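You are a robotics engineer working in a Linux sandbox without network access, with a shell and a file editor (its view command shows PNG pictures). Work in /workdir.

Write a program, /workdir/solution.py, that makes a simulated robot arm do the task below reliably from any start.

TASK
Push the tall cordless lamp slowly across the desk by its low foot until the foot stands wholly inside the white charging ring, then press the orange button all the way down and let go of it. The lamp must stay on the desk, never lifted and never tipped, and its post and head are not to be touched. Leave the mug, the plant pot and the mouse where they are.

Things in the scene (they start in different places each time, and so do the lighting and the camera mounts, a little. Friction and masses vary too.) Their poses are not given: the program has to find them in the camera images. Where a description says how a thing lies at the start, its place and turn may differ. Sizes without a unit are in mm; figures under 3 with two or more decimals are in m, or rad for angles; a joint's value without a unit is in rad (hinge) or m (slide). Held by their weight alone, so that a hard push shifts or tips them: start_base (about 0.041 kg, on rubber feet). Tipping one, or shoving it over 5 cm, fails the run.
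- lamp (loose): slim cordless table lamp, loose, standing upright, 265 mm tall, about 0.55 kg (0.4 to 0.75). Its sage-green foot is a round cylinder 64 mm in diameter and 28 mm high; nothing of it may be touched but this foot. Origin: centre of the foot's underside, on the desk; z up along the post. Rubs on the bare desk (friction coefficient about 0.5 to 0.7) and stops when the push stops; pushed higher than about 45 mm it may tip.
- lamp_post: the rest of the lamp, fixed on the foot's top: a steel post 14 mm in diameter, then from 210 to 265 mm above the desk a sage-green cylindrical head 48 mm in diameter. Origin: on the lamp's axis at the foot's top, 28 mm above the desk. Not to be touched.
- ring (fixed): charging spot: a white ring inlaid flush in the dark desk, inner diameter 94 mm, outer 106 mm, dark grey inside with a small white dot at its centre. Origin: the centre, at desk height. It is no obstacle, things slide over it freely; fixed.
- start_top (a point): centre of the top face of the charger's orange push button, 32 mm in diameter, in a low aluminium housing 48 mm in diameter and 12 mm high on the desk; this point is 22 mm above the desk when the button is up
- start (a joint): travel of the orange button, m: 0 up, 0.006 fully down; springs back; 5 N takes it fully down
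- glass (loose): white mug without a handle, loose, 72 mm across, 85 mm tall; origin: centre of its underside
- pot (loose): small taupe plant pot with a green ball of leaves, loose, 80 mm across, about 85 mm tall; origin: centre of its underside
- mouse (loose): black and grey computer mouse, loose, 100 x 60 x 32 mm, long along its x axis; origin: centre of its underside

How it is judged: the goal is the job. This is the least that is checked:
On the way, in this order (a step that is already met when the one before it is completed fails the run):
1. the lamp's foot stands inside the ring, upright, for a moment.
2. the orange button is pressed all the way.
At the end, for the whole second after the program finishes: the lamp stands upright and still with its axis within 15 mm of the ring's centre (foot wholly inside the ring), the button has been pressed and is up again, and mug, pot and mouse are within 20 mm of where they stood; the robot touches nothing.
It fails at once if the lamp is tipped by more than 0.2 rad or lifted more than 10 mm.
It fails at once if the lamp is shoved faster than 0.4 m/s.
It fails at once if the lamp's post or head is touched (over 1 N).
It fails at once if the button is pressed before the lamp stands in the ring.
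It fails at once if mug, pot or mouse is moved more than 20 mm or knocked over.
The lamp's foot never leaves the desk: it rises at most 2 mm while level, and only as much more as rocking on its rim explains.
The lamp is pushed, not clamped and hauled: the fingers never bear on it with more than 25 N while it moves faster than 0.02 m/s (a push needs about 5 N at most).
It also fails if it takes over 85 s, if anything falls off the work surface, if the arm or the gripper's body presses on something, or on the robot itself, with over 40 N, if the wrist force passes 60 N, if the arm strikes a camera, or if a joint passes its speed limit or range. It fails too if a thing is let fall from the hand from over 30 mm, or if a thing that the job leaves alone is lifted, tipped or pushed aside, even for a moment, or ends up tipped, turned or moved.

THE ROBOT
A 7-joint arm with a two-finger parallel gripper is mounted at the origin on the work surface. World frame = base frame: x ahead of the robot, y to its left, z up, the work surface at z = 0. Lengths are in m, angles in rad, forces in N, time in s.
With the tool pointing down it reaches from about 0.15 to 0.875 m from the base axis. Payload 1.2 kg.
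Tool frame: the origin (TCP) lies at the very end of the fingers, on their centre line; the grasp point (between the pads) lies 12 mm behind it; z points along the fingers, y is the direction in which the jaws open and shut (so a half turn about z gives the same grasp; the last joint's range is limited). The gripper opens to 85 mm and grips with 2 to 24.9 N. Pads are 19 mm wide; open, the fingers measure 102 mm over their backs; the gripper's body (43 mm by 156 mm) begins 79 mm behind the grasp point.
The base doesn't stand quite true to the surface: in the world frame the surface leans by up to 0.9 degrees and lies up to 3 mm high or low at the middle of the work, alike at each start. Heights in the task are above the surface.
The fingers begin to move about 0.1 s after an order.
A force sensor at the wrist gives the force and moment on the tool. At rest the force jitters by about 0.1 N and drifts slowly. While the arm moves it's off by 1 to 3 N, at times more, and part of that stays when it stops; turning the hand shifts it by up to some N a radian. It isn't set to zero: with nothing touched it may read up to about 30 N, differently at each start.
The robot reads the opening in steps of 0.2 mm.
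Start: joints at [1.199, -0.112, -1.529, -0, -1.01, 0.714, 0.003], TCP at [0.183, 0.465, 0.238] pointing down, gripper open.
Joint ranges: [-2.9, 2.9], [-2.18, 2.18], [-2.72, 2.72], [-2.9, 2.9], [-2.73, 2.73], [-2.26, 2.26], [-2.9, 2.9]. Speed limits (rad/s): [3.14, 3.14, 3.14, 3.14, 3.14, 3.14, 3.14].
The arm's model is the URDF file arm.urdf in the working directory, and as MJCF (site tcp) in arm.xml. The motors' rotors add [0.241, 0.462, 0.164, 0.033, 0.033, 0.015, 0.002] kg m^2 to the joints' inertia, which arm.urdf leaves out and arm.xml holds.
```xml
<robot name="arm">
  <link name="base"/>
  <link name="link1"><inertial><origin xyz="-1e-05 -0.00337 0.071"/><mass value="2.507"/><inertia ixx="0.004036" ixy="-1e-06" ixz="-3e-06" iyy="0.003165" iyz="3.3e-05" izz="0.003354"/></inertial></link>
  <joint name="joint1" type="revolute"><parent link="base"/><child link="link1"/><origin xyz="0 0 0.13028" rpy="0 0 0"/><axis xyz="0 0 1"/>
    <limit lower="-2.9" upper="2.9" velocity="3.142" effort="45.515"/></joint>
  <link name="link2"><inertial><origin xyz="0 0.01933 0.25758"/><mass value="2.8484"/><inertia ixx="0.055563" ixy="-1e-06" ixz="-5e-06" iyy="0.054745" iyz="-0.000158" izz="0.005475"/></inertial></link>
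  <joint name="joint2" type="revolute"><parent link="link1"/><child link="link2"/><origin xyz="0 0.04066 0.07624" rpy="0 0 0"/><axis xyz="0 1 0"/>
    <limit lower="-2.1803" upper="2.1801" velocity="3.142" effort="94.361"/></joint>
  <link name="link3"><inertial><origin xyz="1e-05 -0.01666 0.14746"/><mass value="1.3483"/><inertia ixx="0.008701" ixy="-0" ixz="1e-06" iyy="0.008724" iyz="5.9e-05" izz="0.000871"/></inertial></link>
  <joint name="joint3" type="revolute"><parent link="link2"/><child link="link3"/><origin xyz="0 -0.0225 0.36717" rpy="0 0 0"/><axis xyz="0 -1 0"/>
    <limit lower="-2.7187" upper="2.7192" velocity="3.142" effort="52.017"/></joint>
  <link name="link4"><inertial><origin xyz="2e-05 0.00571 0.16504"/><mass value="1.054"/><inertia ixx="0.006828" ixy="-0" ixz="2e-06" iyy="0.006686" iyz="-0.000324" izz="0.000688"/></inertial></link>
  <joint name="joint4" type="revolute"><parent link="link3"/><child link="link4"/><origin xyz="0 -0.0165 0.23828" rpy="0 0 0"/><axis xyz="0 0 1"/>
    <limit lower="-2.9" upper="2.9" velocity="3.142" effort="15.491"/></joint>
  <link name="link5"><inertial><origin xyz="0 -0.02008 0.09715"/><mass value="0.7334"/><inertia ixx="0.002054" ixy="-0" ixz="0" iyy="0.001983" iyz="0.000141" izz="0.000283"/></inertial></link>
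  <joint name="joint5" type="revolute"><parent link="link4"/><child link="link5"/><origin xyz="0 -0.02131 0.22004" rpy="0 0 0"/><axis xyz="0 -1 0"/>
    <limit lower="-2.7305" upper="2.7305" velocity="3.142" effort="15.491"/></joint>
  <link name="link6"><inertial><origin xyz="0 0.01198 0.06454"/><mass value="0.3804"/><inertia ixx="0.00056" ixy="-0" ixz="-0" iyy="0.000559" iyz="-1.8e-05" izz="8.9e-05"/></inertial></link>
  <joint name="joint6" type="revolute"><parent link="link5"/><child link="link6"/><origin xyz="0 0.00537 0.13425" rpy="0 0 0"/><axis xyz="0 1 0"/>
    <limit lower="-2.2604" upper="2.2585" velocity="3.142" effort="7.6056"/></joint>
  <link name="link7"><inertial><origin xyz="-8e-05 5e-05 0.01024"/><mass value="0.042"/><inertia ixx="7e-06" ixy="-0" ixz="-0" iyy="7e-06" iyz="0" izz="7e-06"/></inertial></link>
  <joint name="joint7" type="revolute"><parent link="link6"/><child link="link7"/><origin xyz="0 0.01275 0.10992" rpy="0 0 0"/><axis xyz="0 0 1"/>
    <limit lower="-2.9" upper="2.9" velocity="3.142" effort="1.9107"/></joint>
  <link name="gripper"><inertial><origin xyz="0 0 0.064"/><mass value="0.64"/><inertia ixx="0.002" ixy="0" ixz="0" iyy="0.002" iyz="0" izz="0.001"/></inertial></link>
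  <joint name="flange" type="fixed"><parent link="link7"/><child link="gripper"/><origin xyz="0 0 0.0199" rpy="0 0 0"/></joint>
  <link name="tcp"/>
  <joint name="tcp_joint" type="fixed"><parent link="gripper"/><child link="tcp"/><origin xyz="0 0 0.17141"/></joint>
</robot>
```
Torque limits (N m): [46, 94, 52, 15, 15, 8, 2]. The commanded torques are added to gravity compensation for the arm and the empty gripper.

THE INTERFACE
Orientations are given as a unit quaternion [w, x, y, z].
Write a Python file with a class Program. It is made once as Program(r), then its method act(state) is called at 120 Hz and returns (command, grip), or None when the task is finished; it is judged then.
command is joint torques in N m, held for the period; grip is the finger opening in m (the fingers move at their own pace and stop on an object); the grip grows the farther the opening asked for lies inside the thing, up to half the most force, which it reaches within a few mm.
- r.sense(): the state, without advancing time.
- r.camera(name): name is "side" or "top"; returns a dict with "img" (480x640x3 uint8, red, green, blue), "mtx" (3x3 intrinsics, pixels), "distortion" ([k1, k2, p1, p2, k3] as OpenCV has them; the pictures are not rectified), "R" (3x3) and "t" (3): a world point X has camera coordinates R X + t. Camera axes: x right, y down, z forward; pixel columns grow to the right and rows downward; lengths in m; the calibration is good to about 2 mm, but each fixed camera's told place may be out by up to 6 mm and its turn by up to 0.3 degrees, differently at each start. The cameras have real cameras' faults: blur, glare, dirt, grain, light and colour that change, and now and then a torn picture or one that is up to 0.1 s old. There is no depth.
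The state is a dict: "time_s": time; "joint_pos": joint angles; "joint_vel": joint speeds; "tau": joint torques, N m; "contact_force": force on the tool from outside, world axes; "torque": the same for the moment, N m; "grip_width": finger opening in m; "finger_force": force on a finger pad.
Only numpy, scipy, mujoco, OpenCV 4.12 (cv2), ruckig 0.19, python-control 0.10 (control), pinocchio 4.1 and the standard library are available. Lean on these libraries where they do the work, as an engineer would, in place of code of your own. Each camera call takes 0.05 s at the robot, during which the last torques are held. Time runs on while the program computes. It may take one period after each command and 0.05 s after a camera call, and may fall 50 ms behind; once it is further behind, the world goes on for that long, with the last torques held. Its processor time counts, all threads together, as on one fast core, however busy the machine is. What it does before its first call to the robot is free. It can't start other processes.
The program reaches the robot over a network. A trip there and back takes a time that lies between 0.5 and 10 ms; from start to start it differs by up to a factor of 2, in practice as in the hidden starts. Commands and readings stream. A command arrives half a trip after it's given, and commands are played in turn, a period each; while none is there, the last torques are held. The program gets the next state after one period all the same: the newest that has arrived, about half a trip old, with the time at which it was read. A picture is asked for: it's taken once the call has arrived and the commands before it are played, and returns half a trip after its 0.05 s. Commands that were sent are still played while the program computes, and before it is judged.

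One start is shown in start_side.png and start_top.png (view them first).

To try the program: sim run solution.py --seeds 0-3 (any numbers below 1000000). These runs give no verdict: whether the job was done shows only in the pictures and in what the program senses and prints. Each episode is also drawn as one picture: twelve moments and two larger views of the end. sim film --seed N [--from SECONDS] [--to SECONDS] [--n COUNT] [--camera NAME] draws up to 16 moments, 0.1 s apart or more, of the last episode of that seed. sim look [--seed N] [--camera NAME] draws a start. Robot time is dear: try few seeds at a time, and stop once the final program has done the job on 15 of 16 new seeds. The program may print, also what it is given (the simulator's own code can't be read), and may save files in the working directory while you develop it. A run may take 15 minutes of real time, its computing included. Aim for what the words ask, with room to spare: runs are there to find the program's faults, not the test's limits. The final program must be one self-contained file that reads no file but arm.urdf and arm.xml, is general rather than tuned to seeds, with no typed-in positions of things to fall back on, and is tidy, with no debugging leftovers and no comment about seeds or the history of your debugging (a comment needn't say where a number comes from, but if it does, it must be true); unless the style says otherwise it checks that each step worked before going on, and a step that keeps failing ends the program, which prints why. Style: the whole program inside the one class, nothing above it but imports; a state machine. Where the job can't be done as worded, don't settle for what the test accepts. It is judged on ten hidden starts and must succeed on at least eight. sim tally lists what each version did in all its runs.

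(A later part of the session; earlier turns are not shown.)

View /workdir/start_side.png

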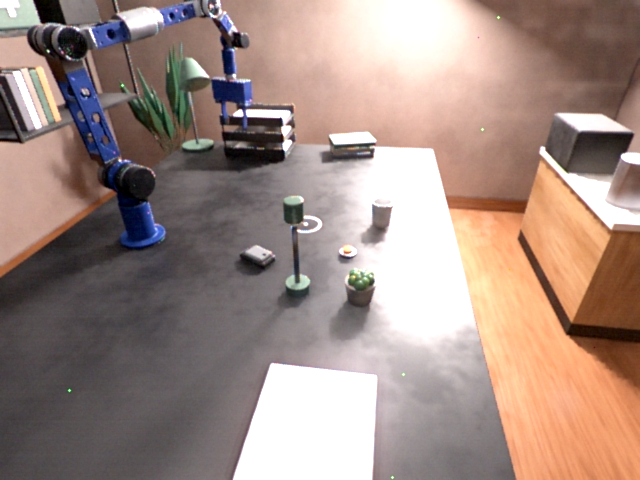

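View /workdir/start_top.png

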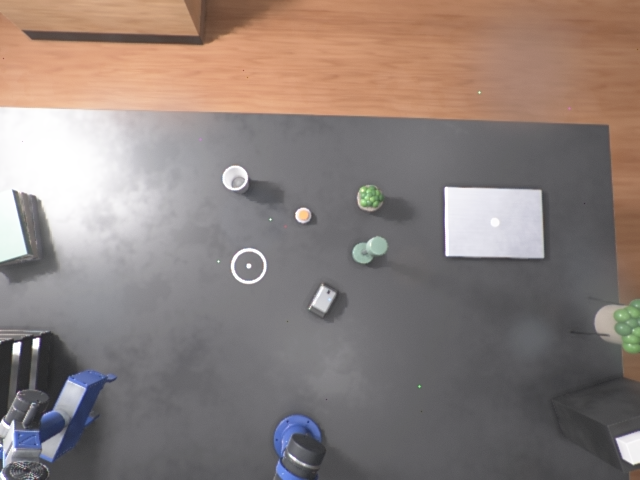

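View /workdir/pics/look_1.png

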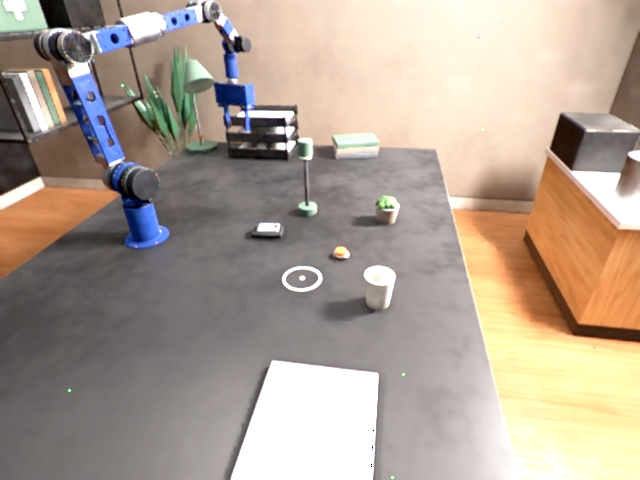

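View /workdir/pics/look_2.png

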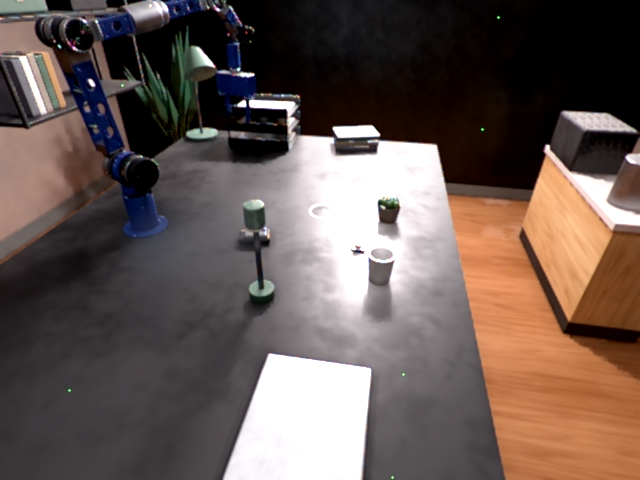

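```bash
cd /workdir; mkdir -p data; cat > cap.py <<'E'
import numpy as np, pickle, time, os
class Program:
    def __init__(s,r):
        s.r=r; s.n=0; s.d={'top':[],'side':[]}
    def act(s,st):
        s.n+=1
        if s.n==1: s.q0=np.array(st['joint_pos']); print(st)
        if s.n%4==0:
            c='top' if s.n%8 else 'side'
            s.d[c].append(s.r.camera(c))
        if s.n>=24:
            pickle.dump(s.d,open('data/cap_%d.pkl'%time.time_ns(),'wb')); return None
        return np.zeros(7),0.085
E
time sim run cap.py --seeds 0-11; ls data pics
```

```text
seed 0: ran (1.86 s)
  peaks (forces smoothed over 0.04 s; joint_speed as a share of its limit): {'wrist_N': 0.73, 'joint_speed': 0.05}
  printed:
    {'time_s': 0.0, 'joint_pos': array([ 1.20118234, -0.10793384, -1.53374091,  0.00291484, -1.01556798,
            0.71374034,  0.00338293]), 'joint_vel': array([-1.34862399e-03, -5.58250139e-04, -1.11377551e-03, -2.57909907e-05,
            6.17252127e-04,  2.06047774e-03,  1.96224368e-04]), 'tau': array([-9.71805470e-02, -1.29342658e+01,  1.52794251e+01, -2.94310130e-01,
            1.25536721e+00,  4.30046739e-02,  8.64313390e-03]), 'contact_force': array([ 2.40541869,  4.49011427, -7.51245058]), 'torque': array([ 0.19681144, -0.02855618,  0.04326221]), 'finger_force': 0.0, 'grip_width': 0.084624}
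seed 1: ran (1.85 s)
  peaks (forces smoothed over 0.04 s; joint_speed as a share of its limit): {'wrist_N': 0.73, 'joint_speed': 0.05}
  printed:
    {'time_s': 0.0, 'joint_pos': array([ 1.20118502, -0.10793138, -1.53374465,  0.00291217, -1.01556722,
            0.71374743,  0.00337763]), 'joint_vel': array([-1.15271470e-03, -6.07106777e-05,  1.44224172e-03,  1.13319878e-03,
            7.85421985e-04,  1.04355556e-03,  5.80046383e-04]), 'tau': array([-9.59187843e-02, -1.29248770e+01,  1.52839386e+01, -2.83133918e-01,
            1.26373055e+00,  4.66105974e-02,  8.49613190e-03]), 'contact_force': array([ 0.63188004, -4.37545576, -1.93974744]), 'torque': array([ 0.0092099 , -0.03453709,  0.05684414]), 'finger_force': 0.0, 'grip_width': 0.084624}
seed 2: ran (1.86 s)
  peaks (forces smoothed over 0.04 s; joint_speed as a share of its limit): {'wrist_N': 0.73, 'joint_speed': 0.05}
  printed:
    {'time_s': 0.0, 'joint_pos': array([ 1.20118863, -0.10793129, -1.53374292,  0.00291459, -1.01557014,
            0.71374958,  0.00337942]), 'joint_vel': array([ 0.00082624,  0.00047382,  0.00079863, -0.00100249,  0.00062004,
            0.00035997,  0.00016592]), 'tau': array([-9.73499230e-02, -1.29334948e+01,  1.52699064e+01, -2.94412539e-01,
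            1.25793934e+00,  4.36418725e-02, -1.51224351e-03]), 'contact_force': array([-0.1810369 , -1.58929729, -6.47223716]), 'torque': array([-0.03157028, -0.08277883,  0.01927935]), 'finger_force': 0.0, 'grip_width': 0.084624}
seed 3: ran (1.86 s)
  peaks (forces smoothed over 0.04 s; joint_speed as a share of its limit): {'wrist_N': 0.73, 'joint_speed': 0.05}
  printed:
    {'time_s': 0.0, 'joint_pos': array([ 1.20118603, -0.10793177, -1.5337456 ,  0.00291429, -1.01556362,
            0.71374602,  0.00338026]), 'joint_vel': array([ 1.26922531e-04,  7.38230285e-04, -2.68628716e-04, -6.90559315e-04,
           -2.90291806e-05, -7.88523827e-04, -8.79141846e-06]), 'tau': array([-8.78179321e-02, -1.29294855e+01,  1.52748081e+01, -3.02986807e-01,
            1.25769525e+00,  4.90913171e-02,  1.04555964e-02]), 'contact_force': array([2.14821088, 0.0583477 , 0.33145318]), 'torque': array([-0.00492255, -0.03029378,  0.0077659 ]), 'finger_force': 0.0, 'grip_width': 0.084624}
seed 4: ran (1.87 s)
  peaks (forces smoothed over 0.04 s; joint_speed as a share of its limit): {'wrist_N': 0.71, 'joint_speed': 0.06}
  printed:
    {'time_s': 0.0, 'joint_pos': array([ 1.20118565, -0.10793127, -1.53374368,  0.00291643, -1.01556666,
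            0.71374584,  0.00337445]), 'joint_vel': array([-3.96255270e-04, -5.98334176e-04, -6.19295791e-04,  2.90172280e-04,
            4.84793759e-04, -2.41734707e-04, -1.22650215e-05]), 'tau': array([-9.39806203e-02, -1.29410931e+01,  1.52713772e+01, -2.92690758e-01,
            1.25342421e+00,  5.60019220e-02, -3.78665803e-03]), 'contact_force': array([-5.42237963, -0.51445243, -1.60516225]), 'torque': array([-0.01994891,  0.15115061,  0.07444611]), 'finger_force': 0.0, 'grip_width': 0.084624}
seed 5: ran (1.89 s)
  peaks (forces smoothed over 0.04 s; joint_speed as a share of its limit): {'wrist_N': 0.65, 'joint_speed': 0.06}
  printed:
    {'time_s': 0.0, 'joint_pos': array([ 1.20118623, -0.10793411, -1.53374438,  0.0029102 , -1.01556616,
            0.71374247,  0.00337364]), 'joint_vel': array([-6.66018181e-04, -1.19097151e-03,  4.03153773e-04, -4.66756161e-05,
            5.61501828e-04, -1.66306319e-03, -7.89016290e-04]), 'tau': array([-9.00646117e-02, -1.29433735e+01,  1.52799821e+01, -3.07308376e-01,
            1.25173000e+00,  4.13102009e-02,  1.24745257e-02]), 'contact_force': array([ 0.97211613, -5.26112626, -1.04873149]), 'torque': array([-0.33565499, -0.0161685 , -0.20930629]), 'finger_force': 0.0, 'grip_width': 0.084624}
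seed 6: ran (1.87 s)
  peaks (forces smoothed over 0.04 s; joint_speed as a share of its limit): {'wrist_N': 0.67, 'joint_speed': 0.06}
  printed:
    {'time_s': 0.0, 'joint_pos': array([ 1.2011821 , -0.10793455, -1.53374447,  0.00291314, -1.01557103,
            0.71374912,  0.00337827]), 'joint_vel': array([ 7.94137915e-05, -7.03213079e-04, -4.31764778e-04,  3.89267906e-04,
            2.43647157e-04, -3.23585624e-04,  1.14608344e-04]), 'tau': array([-8.60185360e-02, -1.29253636e+01,  1.52798257e+01, -2.92625884e-01,
            1.24758136e+00,  4.84544016e-02,  1.94111563e-03]), 'contact_force': array([-2.28887548,  6.01746361,  0.65884897]), 'torque': array([ 0.20459513,  0.08215339, -0.0377443 ]), 'finger_force': 0.0, 'grip_width': 0.084624}
seed 7: ran (1.87 s)
  peaks (forces smoothed over 0.04 s; joint_speed as a share of its limit): {'wrist_N': 0.67, 'joint_speed': 0.06}
  printed:
    {'time_s': 0.0, 'joint_pos': array([ 1.20118308, -0.10793118, -1.53374504,  0.00290917, -1.01556664,
            0.71374334,  0.00337813]), 'joint_vel': array([ 5.17409176e-05,  1.14194649e-04,  1.09517855e-03, -7.93592833e-04,
            4.64657064e-04,  5.50758419e-04, -5.13958577e-04]), 'tau': array([-7.79158395e-02, -1.29400050e+01,  1.52642109e+01, -2.83937618e-01,
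            1.25273390e+00,  3.29108507e-02,  9.33318443e-03]), 'contact_force': array([ 1.27298731, -4.21823421,  0.45125915]), 'torque': array([-0.10922777, -0.02625911,  0.01136316]), 'finger_force': 0.0, 'grip_width': 0.084624}
seed 8: ran (1.87 s)
  peaks (forces smoothed over 0.04 s; joint_speed as a share of its limit): {'wrist_N': 0.67, 'joint_speed': 0.06}
  printed:
    {'time_s': 0.0, 'joint_pos': array([ 1.20118519, -0.10793302, -1.53374925,  0.0029161 , -1.01556481,
            0.71374996,  0.00338072]), 'joint_vel': array([ 4.45924350e-05,  1.26370974e-05,  2.04667158e-05,  2.98256402e-04,
            3.48096311e-04, -9.47236468e-04, -1.15934721e-03]), 'tau': array([-7.81739126e-02, -1.29421454e+01,  1.52730402e+01, -3.04037610e-01,
            1.25975621e+00,  4.45050974e-02,  5.02731358e-04]), 'contact_force': array([-0.12426165,  0.13314161,  3.84551557]), 'torque': array([ 0.03531097, -0.04846086, -0.00513729]), 'finger_force': 0.0, 'grip_width': 0.084624}
seed 9: ran (1.86 s)
  peaks (forces smoothed over 0.04 s; joint_speed as a share of its limit): {'wrist_N': 0.73, 'joint_speed': 0.05}
  printed:
    {'time_s': 0.0, 'joint_pos': array([ 1.20118841, -0.10793516, -1.53374021,  0.00291937, -1.0155709 ,
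            0.7137478 ,  0.00337928]), 'joint_vel': array([-4.09684999e-04, -8.89073748e-05,  2.20848583e-04, -6.60770972e-04,
           -2.62425976e-05,  1.81847413e-04,  1.94791305e-04]), 'tau': array([-1.01609166e-01, -1.29418431e+01,  1.52871661e+01, -2.92123590e-01,
            1.25107605e+00,  3.74578009e-02, -4.79454018e-03]), 'contact_force': array([-2.32749825, -1.54960514, -3.24839723]), 'torque': array([-0.01530007,  0.04870853, -0.00689844]), 'finger_force': 0.0, 'grip_width': 0.084624}
seed 10: ran (1.87 s)
  peaks (forces smoothed over 0.04 s; joint_speed as a share of its limit): {'wrist_N': 0.71, 'joint_speed': 0.06}
  printed:
    {'time_s': 0.0, 'joint_pos': array([ 1.20118499, -0.1079286 , -1.53374441,  0.00291622, -1.0155659 ,
            0.7137438 ,  0.00337643]), 'joint_vel': array([ 8.05972806e-04, -4.53028690e-04,  3.25529678e-04,  3.81079289e-05,
           -3.40186811e-06, -5.60670715e-04, -5.90287005e-04]), 'tau': array([-8.63697743e-02, -1.29225757e+01,  1.52763695e+01, -3.03440626e-01,
            1.26224808e+00,  4.74780180e-02, -4.80410521e-03]), 'contact_force': array([1.5734596 , 7.83641953, 4.56646428]), 'torque': array([-1.42687294e-04,  9.76226510e-02, -1.72200235e-01]), 'finger_force': 0.0, 'grip_width': 0.084624}
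seed 11: ran (1.86 s)
  peaks (forces smoothed over 0.04 s; joint_speed as a share of its limit): {'wrist_N': 0.73, 'joint_speed': 0.05}
  printed:
    {'time_s': 0.0, 'joint_pos': array([ 1.20118826, -0.10793229, -1.53374818,  0.00290751, -1.01556583,
            0.71374968,  0.00337835]), 'joint_vel': array([-1.20438860e-03, -1.12641989e-03, -2.03562651e-04, -3.26856743e-04,
           -7.68881681e-05, -6.01220978e-04, -1.06090754e-03]), 'tau': array([-7.90446820e-02, -1.29301079e+01,  1.52580624e+01, -2.88222867e-01,
            1.24520076e+00,  3.24894463e-02,  4.49936737e-03]), 'contact_force': array([-3.53702217,  2.29483323, -2.75160072]), 'torque': array([ 0.02227554, -0.02825348, -0.04832818]), 'finger_force': 0.0, 'grip_width': 0.084624}
seed 0 drawn, picture: /workdir/pics/film_12_0.png
seed 1 drawn, picture: /workdir/pics/film_12_1.png
seed 2 drawn, picture: /workdir/pics/film_12_2.png
seed 3 drawn, picture: /workdir/pics/film_12_3.png
seed 4 drawn, picture: /workdir/pics/film_12_4.png
seed 5 drawn, picture: /workdir/pics/film_12_5.png
seed 6 drawn, picture: /workdir/pics/film_12_6.png
seed 7 drawn, picture: /workdir/pics/film_12_7.png
seed 8 drawn, picture: /workdir/pics/film_12_8.png
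seed 9 drawn, picture: /workdir/pics/film_12_9.png
seed 10 drawn, picture: /workdir/pics/film_12_10.png
seed 11 drawn, picture: /workdir/pics/film_12_11.png
12 run
data:
cap_1799219727944432391.pkl
cap_1799219728432972371.pkl
cap_1799219730110052629.pkl
cap_1799219730590679640.pkl
cap_1799219737264820452.pkl
cap_1799219737293570341.pkl
cap_1799219737874100493.pkl
cap_1799219739331138856.pkl
cap_1799219745438036393.pkl
cap_1799219745445113282.pkl
cap_1799219746425735730.pkl
cap_1799219747226266287.pkl

pics:
film_12_0.png
film_12_1.png
film_12_10.png
film_12_11.png
film_12_2.png
film_12_3.png
film_12_4.png
film_12_5.png
film_12_6.png
film_12_7.png
film_12_8.png
film_12_9.png
look_1.png
look_2.png

real	0m33.698s
user	0m0.053s
sys	0m0.005s
```

```bash
cd /workdir; cat > view.py <<'E'
import numpy as np,pickle,glob,cv2
np.set_printoptions(precision=4,suppress=True)
F=sorted(glob.glob('data/cap_*'))
def ortho(c,z=0,res=0.002):
    xs=np.arange(0.85,0.1,-res); ys=np.arange(0.5,-0.5,-res)
    X,Y=np.meshgrid(xs,ys,indexing='ij'); P=np.stack([X,Y,X*0+z],-1).reshape(-1,3)
    uv=cv2.projectPoints(P,cv2.Rodrigues(np.array(c['R']))[0],np.array(c['t']),np.array(c['mtx']),np.array(c['distortion']))[0].reshape(X.shape+(2,)).astype('f4')
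    return cv2.remap(c['img'],uv,None,cv2.INTER_CUBIC)
T=[];S=[]
for f in F:
    d=pickle.load(open(f,'rb'))
    for n in d:
        c=d[n][0]
        if f in F[:3]: print(n,c.keys(),c['mtx'],c['distortion'],-c['R'].T@c['t'],c['R'])
    T.append(ortho(d['top'][0])); S.append(d['side'][0]['img'][120:370,170:503].repeat(3,0).repeat(3,1)[::2,::2])
for n,L in(('T',T),('S',S)):
    cv2.imwrite(n+'.png',np.vstack([np.hstack(L[i:i+4]) for i in (0,4,8)])[...,::-1])
E
python view.py
```

View /workdir/T.png

View /workdir/S.png

View /workdir/pics/film_12_0.png

```text
top dict_keys(['img', 'mtx', 'distortion', 'R', 't']) [[393.66   0.   311.07]
 [  0.   392.64 241.75]
 [  0.     0.     1.  ]] [-0.0514  0.0538 -0.0002  0.0007 -0.0175] [ 0.4535 -0.0232  1.2088] [[-0.0201 -0.9998 -0.0082]
 [-0.9941  0.0209 -0.1067]
 [ 0.1068  0.006  -0.9943]]
side dict_keys(['img', 'mtx', 'distortion', 'R', 't']) [[391.81   0.   319.48]
 [  0.   391.29 238.18]
 [  0.     0.     1.  ]] [-0.0513  0.063  -0.0003  0.0013 -0.0217] [ 0.7623 -0.9805  0.6413] [[ 0.9855  0.1672 -0.028 ]
 [ 0.0628 -0.5134 -0.8559]
 [-0.1575  0.8417 -0.5164]]
top dict_keys(['img', 'mtx', 'distortion', 'R', 't']) [[393.66   0.   311.07]
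 [  0.   392.64 241.75]
 [  0.     0.     1.  ]] [-0.0514  0.0538 -0.0002  0.0007 -0.0175] [ 0.465  -0.0063  1.2141] [[ 0.0147 -0.9997  0.0209]
 [-0.9946 -0.0167 -0.102 ]
 [ 0.1023 -0.0193 -0.9946]]
side dict_keys(['img', 'mtx', 'distortion', 'R', 't']) [[391.81   0.   319.48]
 [  0.   391.29 238.18]
 [  0.     0.     1.  ]] [-0.0513  0.063  -0.0003  0.0013 -0.0217] [ 0.7587 -0.9767  0.6631] [[ 0.9839  0.1787  0.0089]
 [ 0.1039 -0.53   -0.8416]
 [-0.1456  0.829  -0.54  ]]
top dict_keys(['img', 'mtx', 'distortion', 'R', 't']) [[393.66   0.   311.07]
 [  0.   392.64 241.75]
 [  0.     0.     1.  ]] [-0.0514  0.0538 -0.0002  0.0007 -0.0175] [ 0.478  -0.0231  1.2149] [[ 0.0233 -0.9996 -0.0138]
 [-0.9971 -0.0223 -0.0724]
 [ 0.0721  0.0154 -0.9973]]
side dict_keys(['img', 'mtx', 'distortion', 'R', 't']) [[391.81   0.   319.48]
 [  0.   391.29 238.18]
 [  0.     0.     1.  ]] [-0.0513  0.063  -0.0003  0.0013 -0.0217] [ 0.7422 -0.9709  0.6277] [[ 0.9832  0.1823  0.0042]
 [ 0.0968 -0.502  -0.8594]
 [-0.1546  0.8454 -0.5112]]
```

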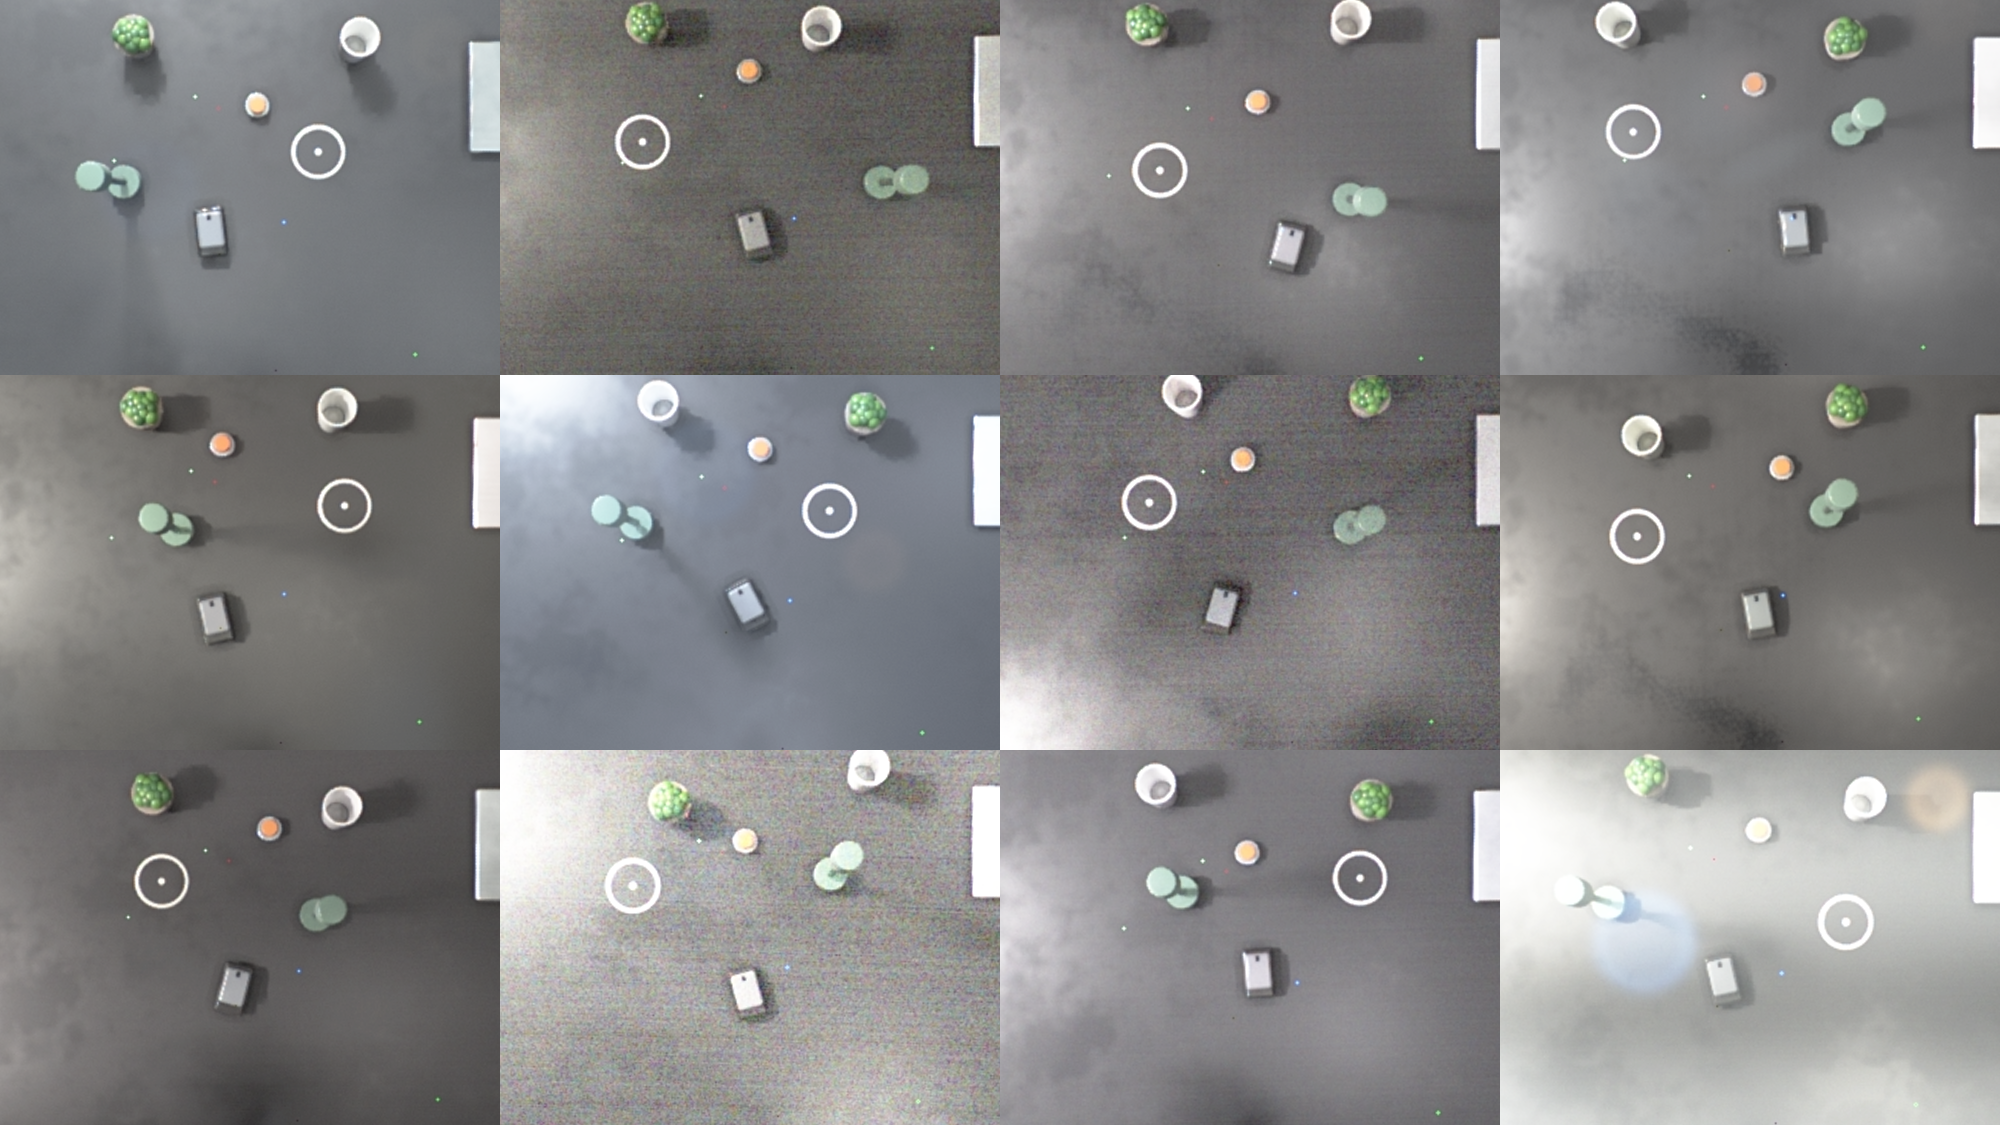

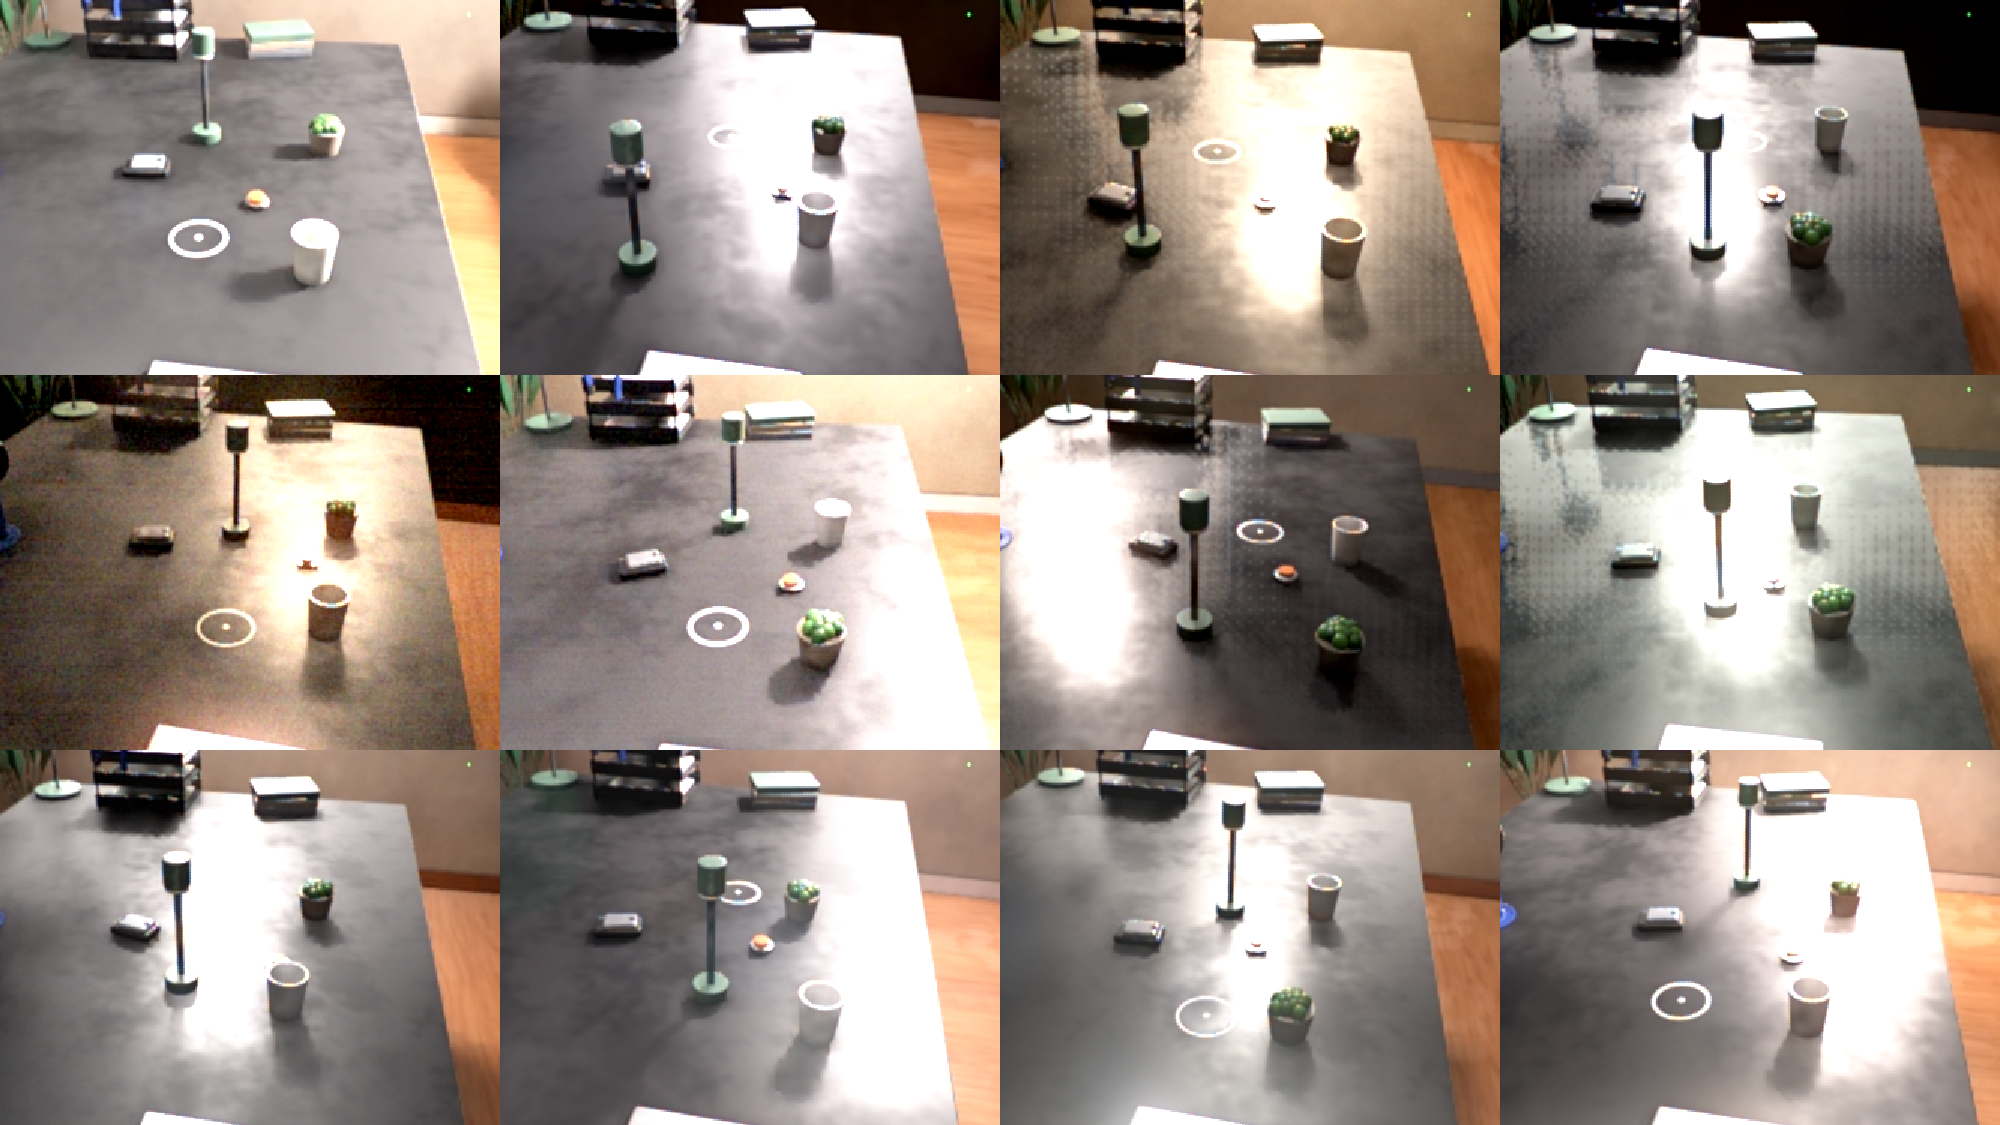

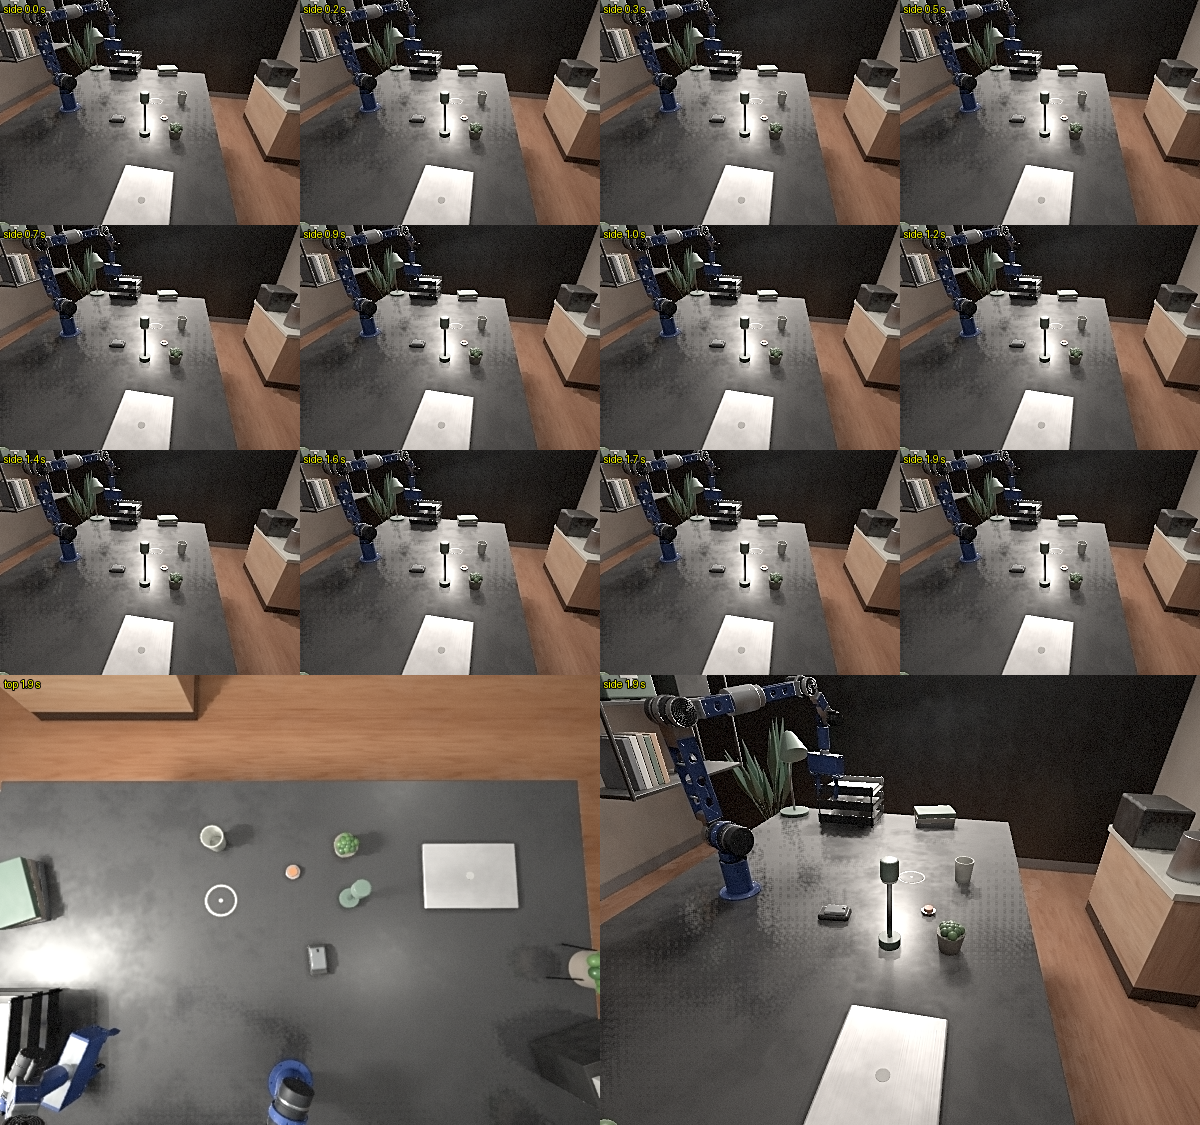

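```bash
cd /workdir; time (seq 100 147 | xargs -P4 -I{} sim look --seed {} --camera top >/dev/null); ls pics | head -70 | tr '\n' ' '; python -c "
import cv2,numpy as np,glob
L=[cv2.imread(glob.glob('pics/look_%d*'%s)[0])[130:350,150:483] for s in range(100,148)]
cv2.imwrite('T.png',np.vstack([np.hstack(L[i:i+6]) for i in range(0,48,6)]))"; sim tally
```

View /workdir/T.png

```text
film_12_0.png film_12_1.png film_12_10.png film_12_11.png film_12_2.png film_12_3.png film_12_4.png film_12_5.png film_12_6.png film_12_7.png film_12_8.png film_12_9.png look_1.png look_10.png look_11.png look_12.png look_13.png look_14.png look_15.png look_16.png look_17.png look_18.png look_19.png look_2.png look_20.png look_21.png look_22.png look_23.png look_24.png look_25.png look_26.png look_27.png look_28.png look_29.png look_3.png look_30.png look_31.png look_32.png look_33.png look_34.png look_35.png look_36.png look_37.png look_38.png look_39.png look_4.png look_40.png look_41.png look_42.png look_43.png look_44.png look_45.png look_46.png look_47.png look_48.png look_49.png look_5.png look_50.png look_6.png look_7.png look_8.png look_9.png version 1, cap.py: 12 runs, on seeds 0-11; peak wrist force 1 N, highest fall 0 mm, largest shift of a thing to be left alone 0 mm
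The program as it stands hasn't run.

real	0m40.986s
user	0m1.702s
sys	0m0.397s
Traceback (most recent call last):
  File "<string>", line 3, in <module>
    L=[cv2.imread(glob.glob('pics/look_%d*'%s)[0])[130:350,150:483] for s in range(100,148)]
                  ~~~~~~~~~~~~~~~~~~~~~~~~~~~~^^^
IndexError: list index out of range
```

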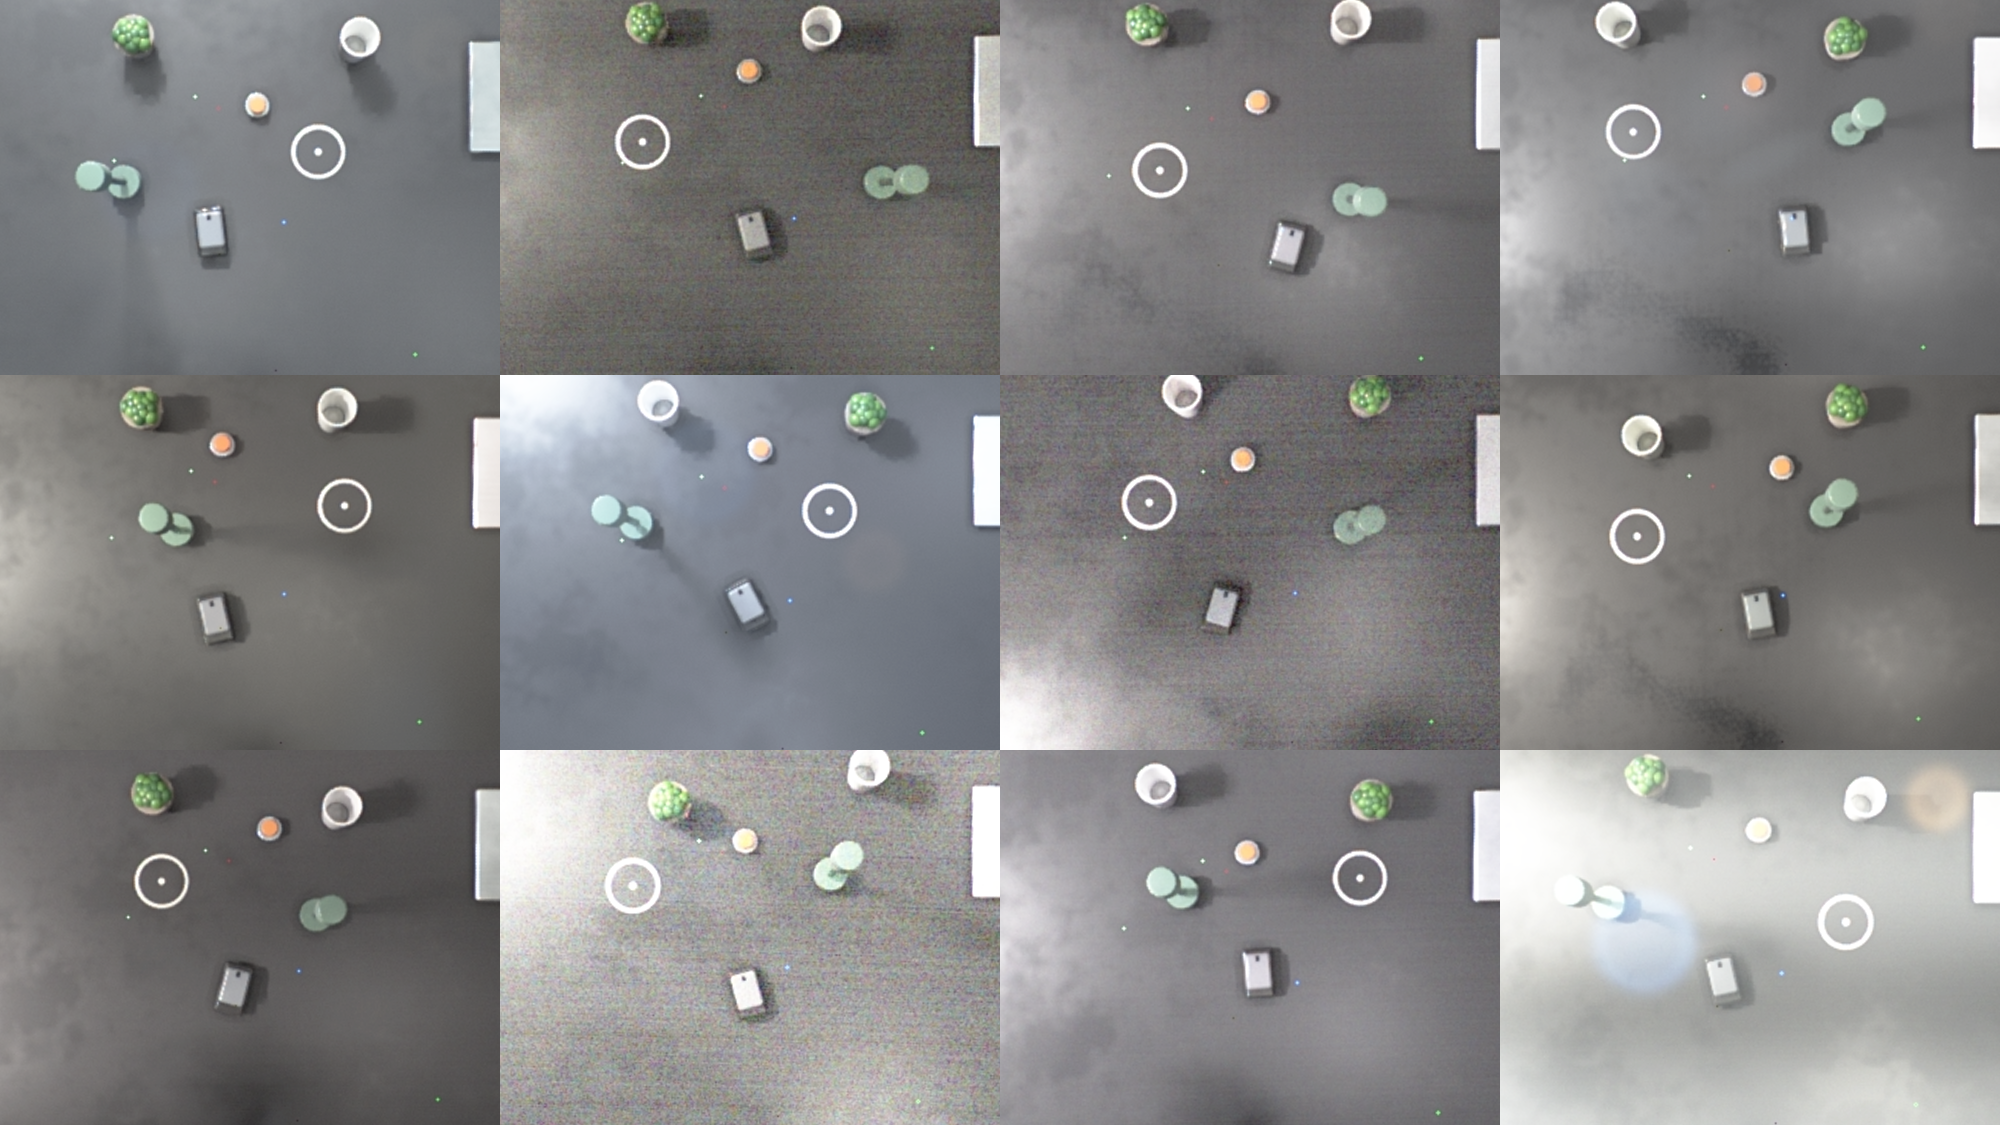

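```bash
cd /workdir; python -c "
import cv2,numpy as np,glob
L=[cv2.imread('pics/look_%d.png'%s)[130:350,150:483] for s in range(3,51)]
cv2.imwrite('T.png',np.vstack([np.hstack(L[i:i+6]) for i in range(0,48,6)]))"
```

View /workdir/T.png

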